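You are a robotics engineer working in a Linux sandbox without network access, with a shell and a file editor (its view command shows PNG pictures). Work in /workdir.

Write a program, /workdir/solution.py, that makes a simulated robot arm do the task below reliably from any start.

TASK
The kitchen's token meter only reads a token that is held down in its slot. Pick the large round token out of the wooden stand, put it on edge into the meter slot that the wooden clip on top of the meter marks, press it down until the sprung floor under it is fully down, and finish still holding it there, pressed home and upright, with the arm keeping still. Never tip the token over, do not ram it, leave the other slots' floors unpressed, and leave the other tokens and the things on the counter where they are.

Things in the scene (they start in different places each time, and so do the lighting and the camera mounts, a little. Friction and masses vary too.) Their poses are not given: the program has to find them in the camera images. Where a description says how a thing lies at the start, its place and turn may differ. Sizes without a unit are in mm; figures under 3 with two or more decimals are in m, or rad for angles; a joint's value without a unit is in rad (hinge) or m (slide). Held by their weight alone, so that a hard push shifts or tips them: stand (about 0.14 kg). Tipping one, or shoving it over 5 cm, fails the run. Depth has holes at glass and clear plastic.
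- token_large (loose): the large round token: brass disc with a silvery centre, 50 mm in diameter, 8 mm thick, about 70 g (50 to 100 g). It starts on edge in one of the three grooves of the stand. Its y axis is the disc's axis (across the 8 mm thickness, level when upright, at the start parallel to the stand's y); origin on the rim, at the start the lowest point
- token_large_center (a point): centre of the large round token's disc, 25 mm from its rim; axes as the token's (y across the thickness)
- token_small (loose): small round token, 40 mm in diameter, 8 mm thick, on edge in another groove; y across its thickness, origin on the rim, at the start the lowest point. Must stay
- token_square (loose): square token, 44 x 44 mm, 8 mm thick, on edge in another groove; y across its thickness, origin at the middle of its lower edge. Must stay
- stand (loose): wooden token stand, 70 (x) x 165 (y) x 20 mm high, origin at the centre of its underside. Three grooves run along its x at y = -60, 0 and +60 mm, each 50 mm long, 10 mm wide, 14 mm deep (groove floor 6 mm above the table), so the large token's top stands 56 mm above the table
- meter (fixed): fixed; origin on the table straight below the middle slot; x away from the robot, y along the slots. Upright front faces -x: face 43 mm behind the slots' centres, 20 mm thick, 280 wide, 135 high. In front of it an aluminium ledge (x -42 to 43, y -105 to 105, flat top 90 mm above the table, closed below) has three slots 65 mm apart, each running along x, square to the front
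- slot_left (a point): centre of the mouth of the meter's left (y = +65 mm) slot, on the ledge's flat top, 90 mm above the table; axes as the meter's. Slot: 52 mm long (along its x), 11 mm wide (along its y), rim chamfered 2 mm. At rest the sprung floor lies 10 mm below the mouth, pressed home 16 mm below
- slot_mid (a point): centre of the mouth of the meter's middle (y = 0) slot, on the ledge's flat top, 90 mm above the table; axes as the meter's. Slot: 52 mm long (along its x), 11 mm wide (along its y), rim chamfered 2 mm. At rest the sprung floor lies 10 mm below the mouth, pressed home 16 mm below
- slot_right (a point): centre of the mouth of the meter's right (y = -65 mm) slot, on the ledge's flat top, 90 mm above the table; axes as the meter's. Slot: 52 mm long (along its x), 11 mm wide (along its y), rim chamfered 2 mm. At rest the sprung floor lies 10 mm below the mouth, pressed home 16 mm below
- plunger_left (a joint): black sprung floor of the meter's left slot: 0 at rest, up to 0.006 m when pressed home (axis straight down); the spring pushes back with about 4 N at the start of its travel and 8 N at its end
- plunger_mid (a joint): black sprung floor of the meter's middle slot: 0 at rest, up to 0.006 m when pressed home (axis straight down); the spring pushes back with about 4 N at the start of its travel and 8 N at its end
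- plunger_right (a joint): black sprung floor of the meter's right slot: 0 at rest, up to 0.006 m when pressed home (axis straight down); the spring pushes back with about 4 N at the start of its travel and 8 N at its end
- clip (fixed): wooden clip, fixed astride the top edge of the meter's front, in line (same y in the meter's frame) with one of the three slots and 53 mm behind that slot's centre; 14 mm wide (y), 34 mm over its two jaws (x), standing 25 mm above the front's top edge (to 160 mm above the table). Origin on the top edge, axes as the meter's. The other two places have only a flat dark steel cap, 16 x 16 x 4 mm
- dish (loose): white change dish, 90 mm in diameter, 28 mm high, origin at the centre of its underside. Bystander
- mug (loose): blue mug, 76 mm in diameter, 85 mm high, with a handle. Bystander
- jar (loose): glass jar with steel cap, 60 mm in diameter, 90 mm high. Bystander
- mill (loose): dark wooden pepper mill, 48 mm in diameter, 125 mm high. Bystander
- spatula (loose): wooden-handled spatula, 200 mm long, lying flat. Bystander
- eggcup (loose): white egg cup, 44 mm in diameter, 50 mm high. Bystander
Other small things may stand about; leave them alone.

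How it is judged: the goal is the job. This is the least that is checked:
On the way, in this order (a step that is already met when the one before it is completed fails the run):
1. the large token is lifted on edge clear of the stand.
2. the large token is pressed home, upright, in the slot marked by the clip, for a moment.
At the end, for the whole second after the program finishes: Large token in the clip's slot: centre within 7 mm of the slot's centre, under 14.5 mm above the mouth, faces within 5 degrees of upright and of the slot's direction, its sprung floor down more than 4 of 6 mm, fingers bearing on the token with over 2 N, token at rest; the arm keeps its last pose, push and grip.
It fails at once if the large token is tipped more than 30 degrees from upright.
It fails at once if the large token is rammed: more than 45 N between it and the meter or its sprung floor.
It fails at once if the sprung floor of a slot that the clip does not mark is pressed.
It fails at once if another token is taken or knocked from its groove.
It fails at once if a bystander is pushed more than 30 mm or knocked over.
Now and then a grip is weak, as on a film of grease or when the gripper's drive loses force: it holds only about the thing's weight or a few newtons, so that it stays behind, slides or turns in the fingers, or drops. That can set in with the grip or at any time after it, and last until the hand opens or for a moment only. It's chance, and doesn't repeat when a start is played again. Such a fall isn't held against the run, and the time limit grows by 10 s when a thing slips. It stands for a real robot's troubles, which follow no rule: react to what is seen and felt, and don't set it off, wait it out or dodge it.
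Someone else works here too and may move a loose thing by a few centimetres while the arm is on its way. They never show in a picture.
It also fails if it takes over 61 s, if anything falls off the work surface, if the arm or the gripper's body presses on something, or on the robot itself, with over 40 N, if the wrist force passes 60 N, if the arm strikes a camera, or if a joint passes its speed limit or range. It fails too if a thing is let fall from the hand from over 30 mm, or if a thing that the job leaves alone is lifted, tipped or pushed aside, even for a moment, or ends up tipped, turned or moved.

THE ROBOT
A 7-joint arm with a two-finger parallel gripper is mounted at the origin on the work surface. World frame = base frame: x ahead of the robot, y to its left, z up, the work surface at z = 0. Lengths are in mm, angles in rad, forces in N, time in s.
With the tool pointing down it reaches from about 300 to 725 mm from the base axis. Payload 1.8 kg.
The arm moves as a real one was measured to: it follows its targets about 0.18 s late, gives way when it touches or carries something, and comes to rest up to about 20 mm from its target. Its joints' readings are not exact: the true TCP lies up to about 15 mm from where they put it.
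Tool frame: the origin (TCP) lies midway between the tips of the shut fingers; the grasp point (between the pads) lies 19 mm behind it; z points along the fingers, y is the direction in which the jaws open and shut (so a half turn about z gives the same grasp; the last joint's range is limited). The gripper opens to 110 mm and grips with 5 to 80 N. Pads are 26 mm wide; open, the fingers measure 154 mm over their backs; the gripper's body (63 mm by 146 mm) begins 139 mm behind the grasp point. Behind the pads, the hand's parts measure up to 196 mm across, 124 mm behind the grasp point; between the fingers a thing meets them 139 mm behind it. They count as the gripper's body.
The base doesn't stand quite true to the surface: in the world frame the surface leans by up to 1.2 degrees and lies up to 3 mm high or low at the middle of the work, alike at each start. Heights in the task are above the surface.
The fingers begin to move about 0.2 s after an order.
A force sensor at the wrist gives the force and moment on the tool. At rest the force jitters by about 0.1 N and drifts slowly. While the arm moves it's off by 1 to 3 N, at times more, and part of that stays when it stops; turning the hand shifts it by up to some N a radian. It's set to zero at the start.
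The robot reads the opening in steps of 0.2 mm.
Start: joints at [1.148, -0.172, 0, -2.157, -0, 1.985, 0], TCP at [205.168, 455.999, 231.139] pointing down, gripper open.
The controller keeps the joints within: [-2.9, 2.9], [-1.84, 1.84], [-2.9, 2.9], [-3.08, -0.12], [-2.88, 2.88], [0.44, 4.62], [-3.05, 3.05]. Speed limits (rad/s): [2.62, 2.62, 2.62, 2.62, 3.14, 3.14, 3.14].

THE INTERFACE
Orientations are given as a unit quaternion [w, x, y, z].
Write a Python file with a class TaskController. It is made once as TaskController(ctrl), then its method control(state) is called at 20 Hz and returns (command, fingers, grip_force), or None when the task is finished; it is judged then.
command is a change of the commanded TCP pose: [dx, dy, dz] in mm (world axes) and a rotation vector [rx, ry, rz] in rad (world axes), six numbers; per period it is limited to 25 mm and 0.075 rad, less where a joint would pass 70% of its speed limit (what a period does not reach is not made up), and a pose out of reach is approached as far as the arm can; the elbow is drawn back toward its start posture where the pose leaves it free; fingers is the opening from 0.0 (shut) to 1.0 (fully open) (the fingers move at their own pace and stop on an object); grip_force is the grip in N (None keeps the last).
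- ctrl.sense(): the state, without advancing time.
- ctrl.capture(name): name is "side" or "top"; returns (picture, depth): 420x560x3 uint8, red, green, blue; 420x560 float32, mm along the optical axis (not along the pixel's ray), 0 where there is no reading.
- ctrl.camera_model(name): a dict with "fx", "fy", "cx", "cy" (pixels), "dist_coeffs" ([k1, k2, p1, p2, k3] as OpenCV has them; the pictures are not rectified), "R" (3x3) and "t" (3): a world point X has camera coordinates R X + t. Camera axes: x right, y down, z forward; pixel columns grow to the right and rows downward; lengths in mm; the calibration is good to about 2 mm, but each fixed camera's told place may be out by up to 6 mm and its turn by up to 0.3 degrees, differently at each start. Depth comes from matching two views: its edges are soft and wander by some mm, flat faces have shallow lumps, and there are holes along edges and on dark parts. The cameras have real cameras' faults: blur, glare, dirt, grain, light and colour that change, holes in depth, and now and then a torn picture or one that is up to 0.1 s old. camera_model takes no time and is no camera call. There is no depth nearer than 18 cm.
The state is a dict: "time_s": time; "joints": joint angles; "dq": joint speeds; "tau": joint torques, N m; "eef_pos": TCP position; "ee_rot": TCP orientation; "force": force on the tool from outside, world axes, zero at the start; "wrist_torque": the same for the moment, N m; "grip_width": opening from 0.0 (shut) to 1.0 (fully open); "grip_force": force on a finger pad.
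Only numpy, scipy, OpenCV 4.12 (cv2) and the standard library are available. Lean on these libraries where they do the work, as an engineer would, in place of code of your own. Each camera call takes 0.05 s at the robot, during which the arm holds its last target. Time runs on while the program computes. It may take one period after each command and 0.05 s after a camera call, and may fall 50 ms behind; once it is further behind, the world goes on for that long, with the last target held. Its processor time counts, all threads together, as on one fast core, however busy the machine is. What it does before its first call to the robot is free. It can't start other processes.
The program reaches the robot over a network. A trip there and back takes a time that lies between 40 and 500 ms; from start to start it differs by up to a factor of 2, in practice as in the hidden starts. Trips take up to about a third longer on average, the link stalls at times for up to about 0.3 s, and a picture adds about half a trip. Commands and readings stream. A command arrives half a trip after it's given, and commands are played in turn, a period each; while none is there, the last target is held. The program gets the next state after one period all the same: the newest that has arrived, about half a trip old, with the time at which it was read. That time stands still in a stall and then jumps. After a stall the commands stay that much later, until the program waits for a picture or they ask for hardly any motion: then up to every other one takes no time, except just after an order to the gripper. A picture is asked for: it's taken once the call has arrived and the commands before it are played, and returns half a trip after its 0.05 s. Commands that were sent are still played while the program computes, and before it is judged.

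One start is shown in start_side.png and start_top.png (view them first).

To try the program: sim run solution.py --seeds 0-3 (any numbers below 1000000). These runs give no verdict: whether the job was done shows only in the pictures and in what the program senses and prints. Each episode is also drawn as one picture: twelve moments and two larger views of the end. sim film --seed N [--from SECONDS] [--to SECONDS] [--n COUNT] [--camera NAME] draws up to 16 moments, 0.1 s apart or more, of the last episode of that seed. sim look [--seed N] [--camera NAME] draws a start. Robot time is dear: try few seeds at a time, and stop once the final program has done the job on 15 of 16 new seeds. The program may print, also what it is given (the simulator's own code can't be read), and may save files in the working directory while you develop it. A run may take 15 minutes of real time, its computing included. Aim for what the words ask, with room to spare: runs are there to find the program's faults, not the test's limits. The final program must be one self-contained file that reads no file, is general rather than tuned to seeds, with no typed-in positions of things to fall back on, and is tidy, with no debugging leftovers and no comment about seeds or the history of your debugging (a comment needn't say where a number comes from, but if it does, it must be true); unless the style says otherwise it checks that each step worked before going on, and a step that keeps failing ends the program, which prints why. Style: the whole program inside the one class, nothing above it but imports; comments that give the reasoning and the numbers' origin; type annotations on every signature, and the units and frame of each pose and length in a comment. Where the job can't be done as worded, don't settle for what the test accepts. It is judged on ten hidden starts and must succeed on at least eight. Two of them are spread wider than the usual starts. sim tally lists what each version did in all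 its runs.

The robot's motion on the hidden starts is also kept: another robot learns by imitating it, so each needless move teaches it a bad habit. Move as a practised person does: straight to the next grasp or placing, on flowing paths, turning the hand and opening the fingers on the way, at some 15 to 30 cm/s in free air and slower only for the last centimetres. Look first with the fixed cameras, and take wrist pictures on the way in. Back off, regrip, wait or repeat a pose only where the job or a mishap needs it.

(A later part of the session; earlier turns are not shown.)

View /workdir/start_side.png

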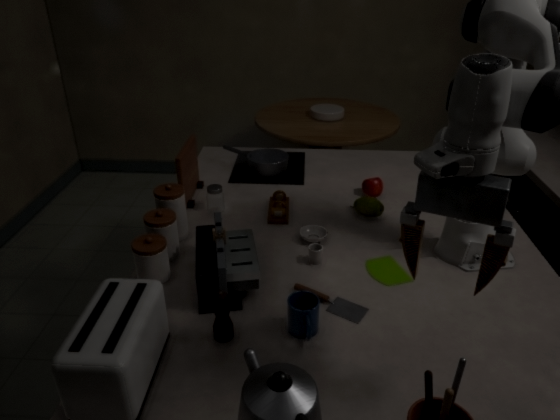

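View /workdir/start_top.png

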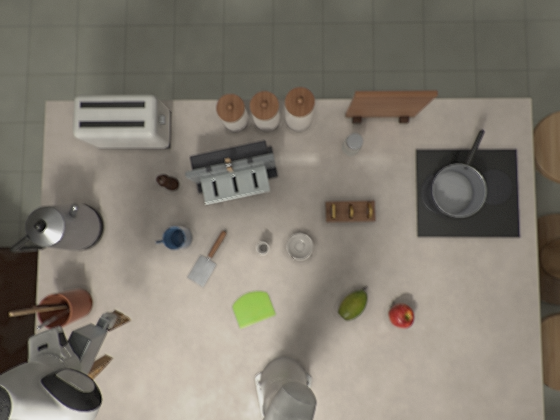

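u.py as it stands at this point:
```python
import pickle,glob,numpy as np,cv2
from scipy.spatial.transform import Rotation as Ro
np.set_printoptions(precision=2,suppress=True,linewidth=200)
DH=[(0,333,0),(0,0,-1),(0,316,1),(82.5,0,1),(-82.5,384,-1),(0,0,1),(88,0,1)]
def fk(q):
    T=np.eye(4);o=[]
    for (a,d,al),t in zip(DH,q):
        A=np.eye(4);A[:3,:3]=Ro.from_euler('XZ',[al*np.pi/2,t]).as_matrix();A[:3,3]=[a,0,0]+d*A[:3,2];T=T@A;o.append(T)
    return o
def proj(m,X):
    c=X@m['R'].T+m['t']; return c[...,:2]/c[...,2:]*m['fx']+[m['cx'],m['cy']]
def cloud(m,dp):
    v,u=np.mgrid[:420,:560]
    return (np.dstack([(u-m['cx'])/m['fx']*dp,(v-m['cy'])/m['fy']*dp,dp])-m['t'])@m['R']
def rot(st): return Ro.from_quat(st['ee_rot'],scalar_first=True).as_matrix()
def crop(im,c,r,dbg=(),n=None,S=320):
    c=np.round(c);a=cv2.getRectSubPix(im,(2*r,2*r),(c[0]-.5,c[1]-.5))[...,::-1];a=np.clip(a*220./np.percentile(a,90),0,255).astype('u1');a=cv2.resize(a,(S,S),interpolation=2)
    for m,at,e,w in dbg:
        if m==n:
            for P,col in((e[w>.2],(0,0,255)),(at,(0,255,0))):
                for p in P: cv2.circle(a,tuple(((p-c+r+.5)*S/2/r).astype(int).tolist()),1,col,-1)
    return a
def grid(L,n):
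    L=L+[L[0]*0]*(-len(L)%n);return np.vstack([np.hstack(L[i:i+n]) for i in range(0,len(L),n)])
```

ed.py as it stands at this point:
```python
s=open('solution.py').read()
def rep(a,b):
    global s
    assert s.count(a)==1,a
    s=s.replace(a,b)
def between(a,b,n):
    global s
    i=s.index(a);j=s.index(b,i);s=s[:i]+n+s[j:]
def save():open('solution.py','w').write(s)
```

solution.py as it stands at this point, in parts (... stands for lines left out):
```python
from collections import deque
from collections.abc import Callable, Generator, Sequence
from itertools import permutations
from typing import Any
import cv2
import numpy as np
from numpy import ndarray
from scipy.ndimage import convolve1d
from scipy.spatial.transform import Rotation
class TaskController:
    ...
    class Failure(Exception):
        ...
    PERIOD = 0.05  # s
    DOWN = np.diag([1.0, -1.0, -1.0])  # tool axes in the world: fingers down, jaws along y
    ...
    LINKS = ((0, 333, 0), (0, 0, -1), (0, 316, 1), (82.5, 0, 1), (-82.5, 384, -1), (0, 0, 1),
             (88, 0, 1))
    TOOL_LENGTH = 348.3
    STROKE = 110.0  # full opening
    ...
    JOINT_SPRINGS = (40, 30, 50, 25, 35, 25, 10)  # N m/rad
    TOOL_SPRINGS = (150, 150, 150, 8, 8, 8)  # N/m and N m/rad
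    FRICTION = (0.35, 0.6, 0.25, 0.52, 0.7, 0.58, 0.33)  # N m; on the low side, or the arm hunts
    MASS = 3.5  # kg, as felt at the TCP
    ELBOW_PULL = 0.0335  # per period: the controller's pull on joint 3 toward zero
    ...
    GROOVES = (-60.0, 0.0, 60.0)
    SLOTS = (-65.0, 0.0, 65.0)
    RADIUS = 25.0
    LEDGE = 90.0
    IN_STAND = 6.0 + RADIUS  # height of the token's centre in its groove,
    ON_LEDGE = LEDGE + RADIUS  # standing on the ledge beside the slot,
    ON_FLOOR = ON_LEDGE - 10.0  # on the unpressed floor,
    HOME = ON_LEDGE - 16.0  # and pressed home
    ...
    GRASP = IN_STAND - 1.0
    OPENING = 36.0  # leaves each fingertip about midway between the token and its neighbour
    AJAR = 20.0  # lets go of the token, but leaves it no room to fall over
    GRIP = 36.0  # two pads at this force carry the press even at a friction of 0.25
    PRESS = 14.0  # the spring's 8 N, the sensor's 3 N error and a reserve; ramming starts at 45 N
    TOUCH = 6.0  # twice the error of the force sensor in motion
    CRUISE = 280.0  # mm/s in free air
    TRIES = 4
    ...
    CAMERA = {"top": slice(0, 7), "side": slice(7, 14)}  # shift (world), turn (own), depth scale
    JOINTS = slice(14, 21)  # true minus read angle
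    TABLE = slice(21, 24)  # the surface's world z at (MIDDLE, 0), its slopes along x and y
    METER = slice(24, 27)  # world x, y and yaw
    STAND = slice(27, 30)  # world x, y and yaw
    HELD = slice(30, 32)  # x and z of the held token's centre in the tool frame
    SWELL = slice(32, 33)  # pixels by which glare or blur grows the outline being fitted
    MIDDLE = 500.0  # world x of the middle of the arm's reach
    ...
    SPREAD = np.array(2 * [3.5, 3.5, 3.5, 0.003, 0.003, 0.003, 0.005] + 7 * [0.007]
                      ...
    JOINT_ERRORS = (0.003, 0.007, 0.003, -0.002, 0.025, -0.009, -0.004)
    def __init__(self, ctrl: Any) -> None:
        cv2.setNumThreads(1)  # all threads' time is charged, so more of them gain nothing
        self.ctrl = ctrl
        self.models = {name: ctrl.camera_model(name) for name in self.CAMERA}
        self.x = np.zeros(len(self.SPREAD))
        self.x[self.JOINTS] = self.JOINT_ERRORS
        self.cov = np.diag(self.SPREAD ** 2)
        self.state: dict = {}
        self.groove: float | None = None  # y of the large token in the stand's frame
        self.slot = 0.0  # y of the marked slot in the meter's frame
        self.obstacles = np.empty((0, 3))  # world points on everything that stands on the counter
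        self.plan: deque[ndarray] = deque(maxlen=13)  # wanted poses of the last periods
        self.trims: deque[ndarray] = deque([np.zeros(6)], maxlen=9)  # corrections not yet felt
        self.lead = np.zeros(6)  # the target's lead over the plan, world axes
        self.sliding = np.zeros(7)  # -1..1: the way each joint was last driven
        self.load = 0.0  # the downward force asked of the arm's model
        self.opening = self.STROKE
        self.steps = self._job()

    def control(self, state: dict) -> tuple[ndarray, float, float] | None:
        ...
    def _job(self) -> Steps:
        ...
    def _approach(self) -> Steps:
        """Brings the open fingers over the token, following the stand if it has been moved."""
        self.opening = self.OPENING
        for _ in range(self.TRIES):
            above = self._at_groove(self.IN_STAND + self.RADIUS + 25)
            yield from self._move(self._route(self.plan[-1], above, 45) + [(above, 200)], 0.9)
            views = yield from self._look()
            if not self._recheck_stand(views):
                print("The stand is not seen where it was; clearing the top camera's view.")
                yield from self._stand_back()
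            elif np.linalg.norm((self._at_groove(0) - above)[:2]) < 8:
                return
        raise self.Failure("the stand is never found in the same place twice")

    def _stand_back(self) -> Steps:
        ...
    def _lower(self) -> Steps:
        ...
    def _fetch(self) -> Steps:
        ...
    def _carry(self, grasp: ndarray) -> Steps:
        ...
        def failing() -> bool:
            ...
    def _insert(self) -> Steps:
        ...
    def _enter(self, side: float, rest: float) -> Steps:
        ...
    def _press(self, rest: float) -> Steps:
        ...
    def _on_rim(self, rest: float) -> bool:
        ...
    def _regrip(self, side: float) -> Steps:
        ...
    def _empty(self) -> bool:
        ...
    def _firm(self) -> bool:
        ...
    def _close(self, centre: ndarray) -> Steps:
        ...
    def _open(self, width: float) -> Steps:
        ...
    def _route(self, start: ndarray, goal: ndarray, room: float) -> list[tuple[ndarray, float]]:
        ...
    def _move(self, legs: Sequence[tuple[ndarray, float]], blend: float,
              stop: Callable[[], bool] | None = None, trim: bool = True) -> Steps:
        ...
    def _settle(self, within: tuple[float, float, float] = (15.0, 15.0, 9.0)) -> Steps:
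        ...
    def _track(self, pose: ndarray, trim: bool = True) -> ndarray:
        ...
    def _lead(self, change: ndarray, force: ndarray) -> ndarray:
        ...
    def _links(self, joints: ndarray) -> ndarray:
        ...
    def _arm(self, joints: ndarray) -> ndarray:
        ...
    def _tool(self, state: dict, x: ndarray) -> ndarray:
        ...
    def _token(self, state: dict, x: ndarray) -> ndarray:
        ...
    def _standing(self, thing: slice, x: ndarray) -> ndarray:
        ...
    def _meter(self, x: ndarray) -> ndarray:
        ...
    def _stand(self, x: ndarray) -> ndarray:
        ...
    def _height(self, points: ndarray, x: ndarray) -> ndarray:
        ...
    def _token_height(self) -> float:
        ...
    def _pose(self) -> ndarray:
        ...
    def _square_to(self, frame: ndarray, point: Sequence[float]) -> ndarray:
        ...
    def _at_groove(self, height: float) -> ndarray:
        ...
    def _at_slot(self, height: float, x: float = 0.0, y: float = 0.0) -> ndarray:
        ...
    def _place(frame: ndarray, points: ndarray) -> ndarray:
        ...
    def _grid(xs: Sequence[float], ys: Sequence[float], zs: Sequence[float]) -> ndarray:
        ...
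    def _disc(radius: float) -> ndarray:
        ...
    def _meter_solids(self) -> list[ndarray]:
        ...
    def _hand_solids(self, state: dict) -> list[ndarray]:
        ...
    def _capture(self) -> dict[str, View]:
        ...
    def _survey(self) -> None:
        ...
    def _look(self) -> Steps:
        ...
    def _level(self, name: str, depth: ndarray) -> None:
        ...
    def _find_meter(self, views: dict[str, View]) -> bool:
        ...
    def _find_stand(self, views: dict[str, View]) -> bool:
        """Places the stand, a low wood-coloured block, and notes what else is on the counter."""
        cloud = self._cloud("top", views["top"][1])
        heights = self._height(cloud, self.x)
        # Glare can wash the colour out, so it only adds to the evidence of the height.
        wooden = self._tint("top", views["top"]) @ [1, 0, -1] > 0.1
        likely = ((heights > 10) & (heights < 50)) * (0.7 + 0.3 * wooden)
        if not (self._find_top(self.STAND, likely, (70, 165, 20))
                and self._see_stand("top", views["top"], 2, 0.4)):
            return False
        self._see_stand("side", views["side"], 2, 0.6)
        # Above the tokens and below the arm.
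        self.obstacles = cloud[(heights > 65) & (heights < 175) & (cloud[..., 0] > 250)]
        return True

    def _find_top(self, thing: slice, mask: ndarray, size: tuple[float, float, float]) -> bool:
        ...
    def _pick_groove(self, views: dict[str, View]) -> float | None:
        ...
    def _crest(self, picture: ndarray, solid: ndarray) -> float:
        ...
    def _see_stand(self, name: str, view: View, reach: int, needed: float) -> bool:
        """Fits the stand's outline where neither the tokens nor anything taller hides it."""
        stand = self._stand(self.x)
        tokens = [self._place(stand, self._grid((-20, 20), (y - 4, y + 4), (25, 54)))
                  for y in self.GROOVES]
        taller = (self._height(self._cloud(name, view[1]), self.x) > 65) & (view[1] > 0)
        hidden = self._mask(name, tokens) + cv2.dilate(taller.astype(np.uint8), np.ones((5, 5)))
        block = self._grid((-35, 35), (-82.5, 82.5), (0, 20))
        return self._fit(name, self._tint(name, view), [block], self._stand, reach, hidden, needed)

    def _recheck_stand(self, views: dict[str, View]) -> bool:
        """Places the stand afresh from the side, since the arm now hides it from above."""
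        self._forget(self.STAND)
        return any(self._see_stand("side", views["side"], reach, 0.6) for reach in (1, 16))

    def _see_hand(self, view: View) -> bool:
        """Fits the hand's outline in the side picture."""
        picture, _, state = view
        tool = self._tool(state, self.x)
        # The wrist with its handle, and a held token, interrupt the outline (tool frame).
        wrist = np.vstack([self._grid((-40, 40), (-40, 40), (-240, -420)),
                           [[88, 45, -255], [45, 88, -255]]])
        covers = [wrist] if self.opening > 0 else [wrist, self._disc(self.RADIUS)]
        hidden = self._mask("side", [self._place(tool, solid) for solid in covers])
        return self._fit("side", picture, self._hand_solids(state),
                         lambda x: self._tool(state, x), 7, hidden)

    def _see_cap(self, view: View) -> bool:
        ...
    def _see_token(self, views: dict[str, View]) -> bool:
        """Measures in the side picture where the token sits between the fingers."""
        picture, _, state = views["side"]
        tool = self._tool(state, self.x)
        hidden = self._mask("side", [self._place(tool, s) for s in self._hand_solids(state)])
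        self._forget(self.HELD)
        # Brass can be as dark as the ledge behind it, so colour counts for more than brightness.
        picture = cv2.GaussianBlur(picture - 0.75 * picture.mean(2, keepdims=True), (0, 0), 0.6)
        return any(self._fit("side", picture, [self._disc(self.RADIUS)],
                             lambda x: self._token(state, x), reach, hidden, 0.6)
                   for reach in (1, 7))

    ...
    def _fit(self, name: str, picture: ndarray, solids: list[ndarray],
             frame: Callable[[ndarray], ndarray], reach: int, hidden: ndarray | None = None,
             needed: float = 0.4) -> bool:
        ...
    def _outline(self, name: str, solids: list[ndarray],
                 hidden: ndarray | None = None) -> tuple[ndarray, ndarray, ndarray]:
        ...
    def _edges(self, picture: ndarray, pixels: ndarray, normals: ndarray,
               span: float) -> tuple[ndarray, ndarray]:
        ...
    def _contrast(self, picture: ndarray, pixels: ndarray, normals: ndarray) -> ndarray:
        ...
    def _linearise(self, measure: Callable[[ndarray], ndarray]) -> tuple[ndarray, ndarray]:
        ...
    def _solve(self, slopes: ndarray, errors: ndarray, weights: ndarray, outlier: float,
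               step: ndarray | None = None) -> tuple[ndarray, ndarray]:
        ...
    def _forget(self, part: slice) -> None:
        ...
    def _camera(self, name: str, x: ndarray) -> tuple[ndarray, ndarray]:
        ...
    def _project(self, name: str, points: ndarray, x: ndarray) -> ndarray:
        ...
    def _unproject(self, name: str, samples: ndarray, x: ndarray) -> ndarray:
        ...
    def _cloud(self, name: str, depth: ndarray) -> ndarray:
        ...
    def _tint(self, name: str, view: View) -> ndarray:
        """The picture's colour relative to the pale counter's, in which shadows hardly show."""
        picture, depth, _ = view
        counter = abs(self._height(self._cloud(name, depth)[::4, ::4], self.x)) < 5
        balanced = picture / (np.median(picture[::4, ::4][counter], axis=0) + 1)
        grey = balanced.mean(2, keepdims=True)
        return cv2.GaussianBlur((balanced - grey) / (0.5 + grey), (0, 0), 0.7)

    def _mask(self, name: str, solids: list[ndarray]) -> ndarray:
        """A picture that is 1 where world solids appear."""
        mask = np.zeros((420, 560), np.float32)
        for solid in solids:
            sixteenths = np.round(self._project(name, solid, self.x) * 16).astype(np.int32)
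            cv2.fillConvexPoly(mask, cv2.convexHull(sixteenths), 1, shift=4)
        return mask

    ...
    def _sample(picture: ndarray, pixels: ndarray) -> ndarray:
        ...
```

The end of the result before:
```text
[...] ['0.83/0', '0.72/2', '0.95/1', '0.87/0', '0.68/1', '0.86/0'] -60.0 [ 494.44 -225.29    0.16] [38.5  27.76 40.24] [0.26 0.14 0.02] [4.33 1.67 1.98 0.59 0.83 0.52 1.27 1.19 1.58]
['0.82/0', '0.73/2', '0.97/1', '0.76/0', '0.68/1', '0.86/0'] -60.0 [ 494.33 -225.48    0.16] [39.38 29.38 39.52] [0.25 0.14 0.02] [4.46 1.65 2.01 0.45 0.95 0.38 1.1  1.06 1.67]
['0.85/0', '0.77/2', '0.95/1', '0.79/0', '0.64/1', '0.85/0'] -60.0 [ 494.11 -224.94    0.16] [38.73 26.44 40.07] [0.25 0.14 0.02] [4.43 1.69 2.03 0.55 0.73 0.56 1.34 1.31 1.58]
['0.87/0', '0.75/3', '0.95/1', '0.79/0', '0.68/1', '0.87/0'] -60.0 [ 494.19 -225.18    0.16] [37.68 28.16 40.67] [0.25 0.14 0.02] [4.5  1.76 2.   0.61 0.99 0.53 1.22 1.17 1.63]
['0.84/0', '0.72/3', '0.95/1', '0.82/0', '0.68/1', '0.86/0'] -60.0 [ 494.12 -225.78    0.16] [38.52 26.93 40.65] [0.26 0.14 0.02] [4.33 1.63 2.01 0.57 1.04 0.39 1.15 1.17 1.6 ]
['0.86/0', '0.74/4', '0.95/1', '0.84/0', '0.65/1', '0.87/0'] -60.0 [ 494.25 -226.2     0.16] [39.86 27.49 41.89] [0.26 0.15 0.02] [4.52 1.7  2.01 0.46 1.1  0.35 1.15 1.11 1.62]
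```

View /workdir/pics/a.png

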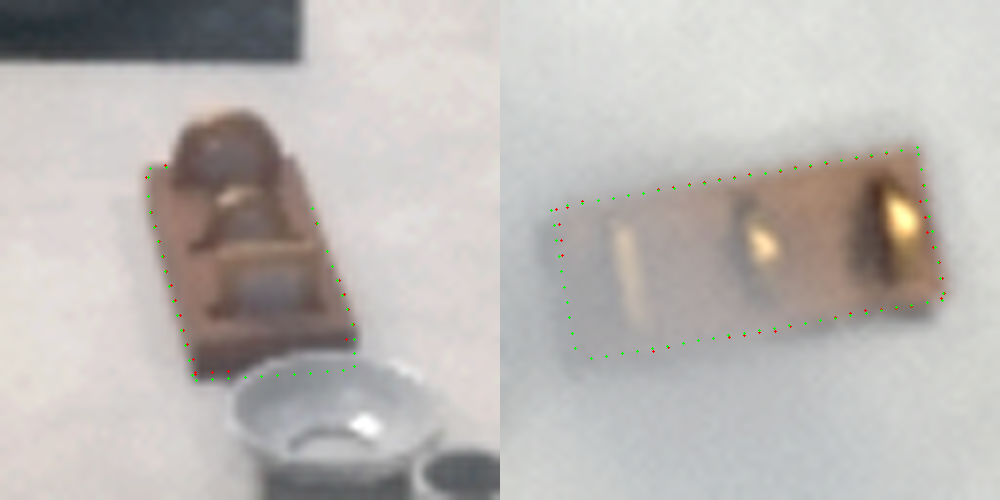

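```bash
cd /workdir; cat > mv.py <<'E'
from u import *
from solution import TaskController as T
from multiprocessing import Pool
class C:
    def __init__(s,d): s.d=d
    def camera_model(s,n):return s.d['models'][n]
def run(f):
    d=pickle.load(open(f,'rb'));r=np.random.default_rng(int(f[-10:-4]))
    if not d['log']:return
    V=[{n:(a.astype('f4'),b,st) for n,(a,b,st) in s.items()} for s in d['shots']];k=[v['top'][2]['eef_pos'][1]<300 for v in V].index(True)
    c=T(C(d));c._capture=lambda:V[k-1];c._survey();c._see_hand(V[k]['side']);c._see_cap(V[k]['top']);x,cov=c.x.copy(),c.cov.copy();g=c._at_groove(0);R=c._stand(x)[:3,:3];o=[]
    for i in range(17):
        c.x,c.cov=x.copy(),cov.copy();a=i*np.pi/8
        if i:c.x[c.STAND]+=np.r_[r.uniform(15,45)*np.array([np.cos(a),np.sin(a)]),r.uniform(-.25,.25)*(i%3==0)]
        ok=c._recheck_stand(V[k]);e=(c._at_groove(0)-g)[:3]@R;o.append(np.abs(e[:2]).max() if ok else -1)
    return o
np.set_printoptions(precision=0)
R=np.array([o for o in Pool(4).map(run,sorted(glob.glob('data/r_*'))) if o]);print(R);print((R[:,1:]<0).mean(),(R[:,1:]>5).mean(),R[:,0].max())
E
OMP_NUM_THREADS=1 python3 mv.py
```

```text
[[ 1. 41.  2.  3.  3.  3.  5. -1. -1. -1.  3. -1.  5.  5.  4. 43.  7.]
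 [ 5.  5.  4.  5.  2.  3.  4.  6.  6. -1.  8.  9.  9.  9.  7. 11.  7.]
 [ 0.  0.  0.  4.  1.  1. -1. -1.  3. -1.  4.  2.  0.  0. -1.  5.  2.]
 [ 1.  2. -1. -1.  1.  1.  1.  2.  3.  3.  3.  3. -1.  3.  2. -1.  2.]
 [ 3. -1. -1.  3.  1.  1.  2.  4.  4. -1.  7.  5. 56.  3.  3.  4. -1.]
 [ 1. 15. 20. 20.  7.  7. -1.  3.  7. -1. -1. -1. -1. -1.  8.  7. 10.]
 [ 2.  2.  3.  2.  2.  2. -1.  3.  2.  4.  3.  4. -1.  4. -1.  1.  3.]
 [ 2.  2.  1. -1.  0.  1. -1.  1.  2.  2.  3.  2.  5.  3.  3. -1.  2.]
 [ 0.  1.  1.  4.  2.  2. -1.  0.  0.  1.  2.  2. -1.  1.  1.  2.  0.]
 [ 2.  3.  2.  3.  3.  3. -1. -1.  3. -1. -1. -1.  3.  4.  4. -1.  3.]
 [ 5.  5.  4. -1.  4.  5.  4.  7.  7.  7.  8.  7. -1.  6.  6. -1.  5.]
 [ 4.  4.  3. -1.  2.  3. -1.  5.  5.  8.  6.  6.  9.  6.  5. -1.  5.]
 [ 1.  2.  2.  2.  1.  1.  2.  2.  2. -1.  2.  3.  2.  3.  3.  7.  2.]
 [ 4.  3.  3. -1.  1.  2.  5.  3.  4.  6.  5.  5.  9.  6.  6.  8.  5.]
 [ 1.  1.  2.  2.  1.  1.  1.  1.  2.  2.  3.  2.  2.  2.  3. -1.  1.]
 [ 3. -1. 18.  4. -1. -1. -1. -1. -1. -1.  5.  6. -1. -1. 21. -1.  1.]
 [ 1.  3. -1.  0.  1.  1.  8.  2.  2.  2.  3.  1.  1.  3.  2. 42.  4.]
 [ 1.  1.  1.  6.  1.  1. -1.  1.  0. -1.  4.  2.  2.  2.  1.  5.  1.]
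 [ 1.  2. -1. -1.  1.  0.  1.  4.  3. 10.  3.  4.  3.  2.  3. -1.  1.]
 [ 2.  2. -1.  8.  1.  1.  3.  2.  3.  4.  4.  5.  4.  3.  3. -1.  3.]
 [ 2. 20. 20.  5.  1.  1. -1.  2. 32.  1.  3.  3.  3.  4.  6.  4.  3.]
 [ 3. -1. -1. -1. -1.  3. -1.  4. -1. -1.  7.  6. -1. -1. -1. -1. -1.]
 [ 1.  2.  2. -1.  3. 17.  1.  1.  1. -1. -1. 21. 24.  1.  0.  1.  1.]]
0.21739130434782608 0.1875 5.39644108372042
```

```bash
cd /workdir; python3 - <<'E'
from ed import *
between("    def _recheck_stand(","    def _see_hand(",'''    def _stand_unmoved(self, view: View) -> bool:
        """Whether the side view shows the stand where it was found; the arm hides it from above."""
        block = self._place(self._stand(self.x), self._grid((-48, 48), (-95, 95), (-5, 50)))
        rows, columns = np.nonzero(self._mask("side", [block]) > self._tall("side", view)
                                   + self._tall("side", self.stand_view))
        if len(rows) < 100:
            return False
        shifts = np.mgrid[-4:4.1:0.5, -4:4.1:0.5].reshape(2, -1).T
        then = self._tint("side", self.stand_view)[rows, columns]
        now = self._sample(self._tint("side", view), np.c_[columns, rows] + shifts[:, None])
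        then, now = then - then.mean(0), now - now.mean(1, keepdims=True)
        match = (now * then).sum((1, 2)) / np.sqrt((now ** 2).sum((1, 2)) * (then ** 2).sum())
        self.match = match.max(), np.linalg.norm(shifts[match.argmax()])
        # A pixel is about 3.5 mm across the view and 7 mm along it.
        return match.max() > 0.8 and np.linalg.norm(shifts[match.argmax()]) < 1

''')
between("        taller = (","        block = self._grid((-35",'        hidden = self._mask(name, tokens) + self._tall(name, view)\n')
rep("    def _mask(",'''    def _tall(self, name: str, view: View) -> ndarray:
        """A picture that is 1 on and closely around whatever is taller than the tokens."""
        tall = (self._height(self._cloud(name, view[1]), self.x) > 65) & (view[1] > 0)
        return cv2.dilate(tall.astype(np.float32), np.ones((5, 5)))

    def _mask(''')
rep('''        rows, columns = np.nonzero(self._mask("side", [block]) > self._tall("side", view)
                                   + self._tall("side", self.stand_view))
''','''        hidden = (self._tall("side", view) + self._tall("side", self.stand_view)
                  + cv2.dilate(self._hand_mask(view[2]), np.ones((5, 5))))
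        rows, columns = np.nonzero(self._mask("side", [block]) > hidden)
''')
rep('''        tool = self._tool(state, self.x)
        hidden = self._mask("side", [self._place(tool, s) for s in self._hand_solids(state)])
''','''        hidden = self._hand_mask(state)
''')
rep("    def _mask(",'''    def _hand_mask(self, state: dict) -> ndarray:
        """A side picture that is 1 on the hand."""
        tool = self._tool(state, self.x)
        return self._mask("side", [self._place(tool, solid) for solid in self._hand_solids(state)])

    def _mask(''')
between("            views = yield from self._look()\n            if not self._recheck","        raise self.Failure(\"the stand is never",'''            views = yield from self._look()
            if self._stand_unmoved(views["side"]):
                return
            print("The stand is not seen where it was; clearing the top camera's view.")
            yield from self._stand_back()
''')
rep('''        self._see_stand("side", views["side"], 2, 0.6)
''','''        self._see_stand("side", views["side"], 2, 0.6)
        self.stand_view = views["side"]
''')
rep("        self.obstacles = np.empty","        self.stand_view: tuple = ()  # the side view at the time the stand was found\n        self.obstacles = np.empty")
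save()
s=open('mv.py').read();a=s.index("    for i in range(17)");b=s.index("    return o")
s=s[:a]+'''    ref=c.stand_view
    for dx,dy in((0,0),(0,2),(0,-2),(0,6),(0,-6),(10,0),(-10,0),(5,4),(-5,4)):
        c.stand_view=(np.roll(ref[0],(dy,dx),(0,1)),)+ref[1:];c._stand_unmoved(V[k]['side']);o+=c.match
    return o
print(np.array([o for o in Pool(4).map(run,sorted(glob.glob('data/r_*'))) if o]))
'''
open('mv.py','w').write(s)
E
OMP_NUM_THREADS=1 python3 mv.py
```

```text
[[1.   0.   1.   2.   1.   2.   0.89 4.   0.89 4.03 0.23 4.27 0.48 4.03 0.92 5.32 0.94 5.32]
 [1.   0.   1.   2.   1.   2.   0.93 4.03 0.94 4.   0.62 4.03 0.51 4.03 0.95 5.66 0.97 5.32]
 [1.   0.   1.   2.   1.   2.   0.93 4.03 0.91 4.03 0.71 4.12 0.71 4.27 0.95 5.32 0.98 5.32]
 [1.   0.   1.   2.   1.   2.   0.93 4.03 0.94 4.03 0.61 4.27 0.58 5.66 0.96 5.66 0.96 5.32]
 [1.   0.   1.   2.   1.   2.   0.91 4.03 0.92 4.03 0.52 4.03 0.55 4.03 0.91 5.66 0.96 5.32]
 [1.   0.   0.99 2.   1.   2.   0.93 4.   0.93 4.   0.58 4.27 0.47 5.32 0.95 5.32 0.95 5.  ]
 [1.   0.   1.   2.   1.   2.   0.94 4.03 0.94 4.03 0.62 5.66 0.58 4.27 0.96 5.32 0.94 5.66]
 [1.   0.   1.   2.   1.   2.   0.92 4.   0.93 4.   0.53 4.03 0.52 4.03 0.94 5.32 0.95 5.32]
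 [1.   0.   1.   2.   1.   2.   0.9  4.   0.93 4.   0.5  4.03 0.47 4.03 0.9  5.66 0.93 5.66]
 [0.99 0.   0.99 2.   0.99 2.   0.94 4.03 0.92 4.03 0.59 5.66 0.64 5.32 0.95 5.32 0.97 5.66]
 [0.98 0.5  0.97 2.5  0.98 1.5  0.89 4.03 0.92 4.   0.59 4.03 0.59 4.03 0.93 5.66 0.94 5.66]
 [1.   0.   1.   2.   1.   2.   0.96 4.   0.95 4.   0.63 4.12 0.65 4.03 0.94 5.66 0.94 5.66]
 [0.98 0.   0.98 2.   0.98 2.   0.92 4.12 0.91 4.03 0.63 5.32 0.71 4.27 0.94 5.32 0.96 5.66]
 [0.99 0.   0.99 2.   0.99 2.   0.89 4.03 0.91 4.   0.61 4.03 0.54 4.27 0.91 5.66 0.89 5.32]
 [1.   0.   1.   2.   1.   2.   0.93 4.03 0.93 4.03 0.56 4.27 0.48 4.72 0.97 5.66 0.96 5.32]
 [1.   0.   1.   2.   1.   2.   0.93 4.03 0.95 4.03 0.69 5.32 0.71 4.72 0.98 5.32 0.97 5.66]
 [1.   0.   1.   2.   1.   2.   0.92 4.03 0.91 4.03 0.77 4.72 0.75 4.27 0.98 5.66 0.98 5.66]
 [1.   0.   1.   2.   1.   2.   0.93 4.03 0.94 4.03 0.58 4.03 0.56 4.27 0.95 5.66 0.95 5.32]
 [1.   0.   0.99 2.   1.   2.   0.9  4.12 0.92 4.03 0.62 4.12 0.67 4.27 0.9  5.66 0.96 5.32]
 [1.   0.   1.   2.   1.   2.   0.95 4.03 0.94 4.03 0.69 4.27 0.61 5.32 0.97 5.66 0.97 5.32]
 [1.   0.   1.   2.   1.   2.   0.96 4.   0.93 4.   0.52 4.27 0.62 4.03 0.95 5.66 0.96 5.66]
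 [1.   0.   1.   2.   1.   2.   0.93 4.03 0.93 4.03 0.67 4.72 0.63 5.66 0.97 5.66 0.97 5.32]
 [1.   0.   1.   2.   1.   2.   0.93 4.03 0.93 4.03 0.55 4.27 0.51 4.27 0.96 5.66 0.95 5.32]]
```

```bash
cd /workdir; python3 - <<'E'
from ed import *
rep("        self.match = match.max(), np.linalg.norm(shifts[match.argmax()])\n","");rep("match.max() > 0.8 ","match.max() > 0.87 ")
rep("        if len(rows) < 100:\n            return False","        if len(rows) < 100:  # hidden behind the meter: only the guarded descent can tell\n            return True")
save()
E
cat > inj.txt <<'E'
Dbg=TaskController
class TaskController(Dbg):
    def __init__(s,c):
        super().__init__(c);s.mode={122674:'lift',123658:'moved',121531:'press',120624:'aim',121931:'late'}[int(abs(s.models['top']['t'][2])*100)];s.n=0;s.done=False;print('INJECT',s.mode)
    def _stand_unmoved(s,v):
        if s.mode=='moved' and not s.done:s.done=True;return False
        return super()._stand_unmoved(v)
    def _survey(s):
        super()._survey();s.slot+=4.5*(s.mode=='aim')
    def control(s,st):
        r=super().control(st)
        if r and not s.done and s.mode in('lift','late','press'):
            if s.n or s.phase==('mouth' if s.mode=='press' else 'carry'):s.n+=1
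            if s.n and r[1]>0:s.done=True
            elif s.n>(6 if s.mode=='late' else 0):return r[0],r[1],5
        return r
E
cat solution.py wrap.txt inj.txt > dbg.py; sim run dbg.py --seeds 38-42 | sed 's/(forces smoothed.*limit)//' | grep -v -e printed: -e drawn | cut -c1-130
```

```text
seed 38: ran (19.92 s, 0.47 s of it while the program computed)
  peaks : {'wrist_N': 18.61, 'joint_speed': 0.19}
    INJECT lift
    5.8 grasp [-2.  3. 79.] [-1.1  0.5 -0.2] F [ 0.1  0.4 -0.3] w36.1 g0 [0. 0.] 0.81/0 0.78/0 0.95/3 0.99/0 1.00/2 0.84/0 0.86/0 
    8.5 carry [-0.   2.4 31. ] [-0.   0.   0.2] F [-0.2 -0.   0.2] w6.0 g36 [-2.  -0.6]
    The grip is weak; setting the token back to grip it afresh.
    10.7 carry [-0.   0.6 31. ] [0.1 0.  0.2] F [ 0.1 -0.   0. ] w5.7 g36 [-0.9 -1.3]
    14.6 press [  4.2  -4.3 132.7] [-0.2 -0.1 -0.3] F [-0.  -0.2 -1. ] w5.7 g36 [-0.1 -1. ] 0.69/0 0.98/0 0.84/0
    17.1 mouth [ -0.6  -0.6 105.6] [-0.   0.1 -0.1] F [ 0.2  0.2 -0.3] w5.7 g36 [-0.1 -1. ]
    The token is held pressed home.
    18.3 end id 122674 weak 21 [ 1.1 -0.1 97.6] [ 0.  -0.2 -0.1] F [-1.3 -0.6 16.3] w5.7 g36 [-0.1 -1. ]
seed 39: ran (14.06 s, 1.28 s of it while the program computed)
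  peaks : {'wrist_N': 2.46, 'joint_speed': 0.2}
    INJECT moved
    The stand is not seen where it was; clearing the top camera's view.
    Stopped: the large token is no longer seen upright in its groove.
    9.2 end id 123658 weak 0 [ 97.8 216.9 206.7] [-0.2  0.1  0.3] F [-0.1  0.3  0.4] w36.1 g0 [0. 0.] 0.82/0 0.76/3 0.97/1 0.84/0 
seed 40: ran (23.52 s, 0.45 s of it while the program computed)
  peaks : {'wrist_N': 18.56, 'joint_speed': 0.22}
    INJECT press
    6.2 grasp [-0.7 -3.  78.9] [-0.7  0.1  0.1] F [-0.2  0.2 -0.1] w36.1 g0 [0. 0.] 0.85/0 0.74/0 0.97/1 1.00/2 0.95/1 0.78/0 0.90
    9.3 carry [ 0.  -0.7 31. ] [-0.2  0.1  0.1] F [-0.4 -0.2  0. ] w6.0 g36 [-1.8 -2.3]
    The grip is weak; setting the token back to grip it afresh.
    10.7 carry [ 0.  -0.4 31. ] [-0.1 -0.   0.1] F [-0.  -0.1 -0. ] w5.7 g36 [-2.2 -1.8]
    13.9 press [  1.2  -2.3 129.3] [-0.   0.3  0.1] F [-0.  -0.2 -0.2] w5.7 g36 [-2.6 -1.7] 0.92/0 1.00/2 0.88/0
    16.8 mouth [ -0.9  -0.6 105.5] [-0.   0.1 -0.1] F [-0.1 -0.4 -0.6] w5.7 g36 [-2.6 -1.7]
    17.8 slid [ 0.2 -0.2 94.2] [-0.   0.1 -0.1] F [ 0.2 -0.3 11.2] w7.7 g5 [-2.6 -1.7]
    The grip gave way; renewing it in the slot.
    20.6 press [ -0.   -0.1 105. ] [-0.  0. -0.] F [-0.3 -0.   0.4] w5.5 g36 [0.2 0.8]
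    21.0 mouth [ -0.   -0.1 105. ] [-0.  0. -0.] F [-0.2 -0.   0.5] w5.5 g36 [0.2 0.8]
    The token is held pressed home.
    22.0 end id 121531 weak 36 [-0.4 -0.2 97.9] [ 0.  0. -0.] F [-1.4 -0.3 18. ] w5.5 g36 [0.2 0.8]
seed 41: ran (35.46 s, 0.49 s of it while the program computed)
  peaks : {'wrist_N': 14.75, 'joint_speed': 0.17}
    INJECT aim
    5.9 grasp [ 3.5 -0.1 77.2] [-1.  -0.2  0.5] F [ 0.3 -0.3 -0.3] w36.1 g0 [0. 0.] 0.81/0 0.80/0 0.98/0 0.99/0 1.00/1 0.84/1 0.77
    9.1 carry [-0.   0.1 31. ] [-0.1 -0.   0. ] F [ 0.2 -0.1  0.1] w6.0 g36 [-1.4 -1.6]
    12.2 press [  1.1  -3.5 130. ] [ 0.  -0.1 -0.1] F [-0.5  0.1 -1. ] w6.0 g36 [-0.6 -1.1] 0.72/0 0.96/1 1.00/0
    14.4 blocked [ -0.   -0.5 113. ] [-0.1 -0.  -0.2] F [-1.7 -0.3  5.1] w6.0 g36 [-0.6 -1.1]
    The token was stopped short of home; trying again.
    15.5 press [  1.4  -0.1 130.4] [-0.1 -0.2 -0.2] F [ 0.2 -0.1 -0.3] w6.0 g36 [-0.6 -1.1] 0.73/0 0.98/0 1.00/0
    17.6 blocked [  0.3   3.  112.9] [ 0.  -0.1 -0. ] F [-1.9 -0.4  5.1] w6.0 g36 [-0.6 -1.1]
    The token was stopped short of home; trying again.
    18.7 press [  1.7   2.6 129.3] [-0.1 -0.2 -0.1] F [ 0.2 -0.2 -0.4] w6.0 g36 [-0.3 -0.8] 0.74/0 1.00/0 0.90/0
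    20.9 blocked [  0.1  -0.5 112.6] [ 0.1 -0.1  0.1] F [-1.9 -0.4  5.5] w6.0 g36 [-0.3 -0.8]
    The token was stopped short of home; trying again.
    22.0 press [  1.3  -1.7 129.8] [ 0.  -0.2  0. ] F [ 0.1  0.1 -0.9] w6.0 g36 [-0.5 -1. ] 0.70/0 0.96/0 1.00/0
    23.4 blocked [ -0.8  -2.4 112.7] [0.1 0.2 0. ] F [-2.1 -0.3  6.7] w6.0 g36 [-0.5 -1. ]
    The token was stopped short of home; trying again.
    24.4 press [  1.5  -2.7 128.6] [ 0.  -0.2 -0. ] F [-0.1  0.1 -0.7] w6.0 g36 [-0.3 -0.9] 0.72/0 1.00/0 1.00/0
    28.5 mouth [  0.3   4.9 112.7] [ 0.   0.1 -0.2] F [-1.4 -0.4  4.2] w6.0 g36 [-0.3 -0.9]
    28.6 blocked [  0.7   4.9 112.6] [ 0.  -0.  -0.2] F [-1.9 -0.3  5.5] w6.0 g36 [-0.3 -0.9]
    The token was stopped short of home; trying again.
    30.0 press [  1.9   7.4 127.2] [ 0.  -0.3 -0. ] F [ 0.  -0.1 -0.7] w6.0 g36 [-0.2  0.4] 0.69/0 1.00/0 0.85/0
    33.0 mouth [ -0.6  -6.8 104.2] [-0.   0.1 -0.1] F [-0.2  0.2 -0.6] w6.0 g36 [-0.2  0.4]
    The token is held pressed home.
    34.0 end id 120624 weak 0 [-0.2 -6.4 94.7] [-0.   0.1 -0. ] F [-1.3 -1.5 14.5] w6.0 g36 [-0.2  0.4]
seed 42: ran (21.18 s, 0.47 s of it while the program computed)
  peaks : {'wrist_N': 17.73, 'joint_speed': 0.18}
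    INJECT late
    6.0 grasp [ 5.8 -4.6 80.2] [-0.9 -0.1 -0.3] F [ 0.1 -0.4 -0.4] w36.1 g0 [0. 0.] 0.82/0 0.75/0 0.98/1 0.97/0 0.94/1 0.90/0 0.54
    10.2 carry [ 0.  -0.6 31. ] [ 0.  -0.1  0.1] F [-0.1 -0.2 -0.4] w6.0 g36 [-0.7 -1.2]
    The grip is weak; setting the token back to grip it afresh.
    13.3 carry [-0.   0.2 31. ] [-0.2  0.2  0.1] F [ 0.2 -0.1  0.2] w6.0 g36 [ 1.4 -1.2]
    16.7 press [  1.5  -2.9 130.5] [-0.   0.  -0.1] F [-0.1 -0.2 -0.6] w6.0 g36 [1.1 1.2] 0.71/0 0.98/1 0.89/0
    18.6 mouth [  1.1  -1.  104.1] [-0.1  0.1 -0.2] F [ 0.5 -0.4 -0.1] w6.0 g36 [1.1 1.2]
    The token is held pressed home.
    19.7 end id 121931 weak 28 [ 1.7 -1.  96. ] [-0.1 -0.1 -0.2] F [-1.  -0.5 15.8] w6.0 g36 [1.1 1.2]
5 run
```

```bash
cd /workdir; cat > t.py <<'E'
from u import *
from solution import TaskController as T
class C:
    def __init__(s,d): s.d=d
    def camera_model(s,n):return s.d['models'][n]
class D(T):
    def _fit(s,*a):
        r=super()._fit(*a);s.q.append('%.2f/%d'%(s.quality,s.surprise));s.F.append(s.dbg);return r
d=pickle.load(open('data/r_123658.pkl','rb'));V=[{n:(a.astype('f4'),b,st) for n,(a,b,st) in s.items()} for s in d['shots']]
c=D(C(d));c.q=[];c.F=[];c._capture=lambda:V[0];c._survey();print(c.x[c.STAND])
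for v in V[2:]:
    c.q=[];c.F=[];print(c._find_stand(v),c.q,c.x[c.STAND],c._pick_groove(v),*c.cues[:2])
s=d['shots'][-1]
cv2.imwrite('pics/a.png',grid([crop(s[n][0],proj(d['models'][n],np.r_[494,-200,20]),70,c.F,n,600) for n in s],2))
E
python3 t.py
```

View /workdir/pics/a.png

```text
[ 494.11 -225.76    0.16]
True ['0.67/0', '0.78/0'] [ 496.82 -243.88    0.17] 60.0 [15.64 20.48 60.  ] [0.01 0.02 0.02]
True ['0.66/0', '0.83/0'] [ 497.2  -246.54    0.17] 60.0 [15.1  21.89 60.  ] [0.01 0.01 0.02]
True ['0.54/0', '0.59/0'] [ 502.74 -280.97    0.16] 0.0 [15.   35.85 35.02] [0.01 0.12 0.06]
True ['0.66/0', '0.86/0'] [ 497.15 -246.29    0.17] 60.0 [15.18 20.83 60.  ] [0.01 0.02 0.02]
```

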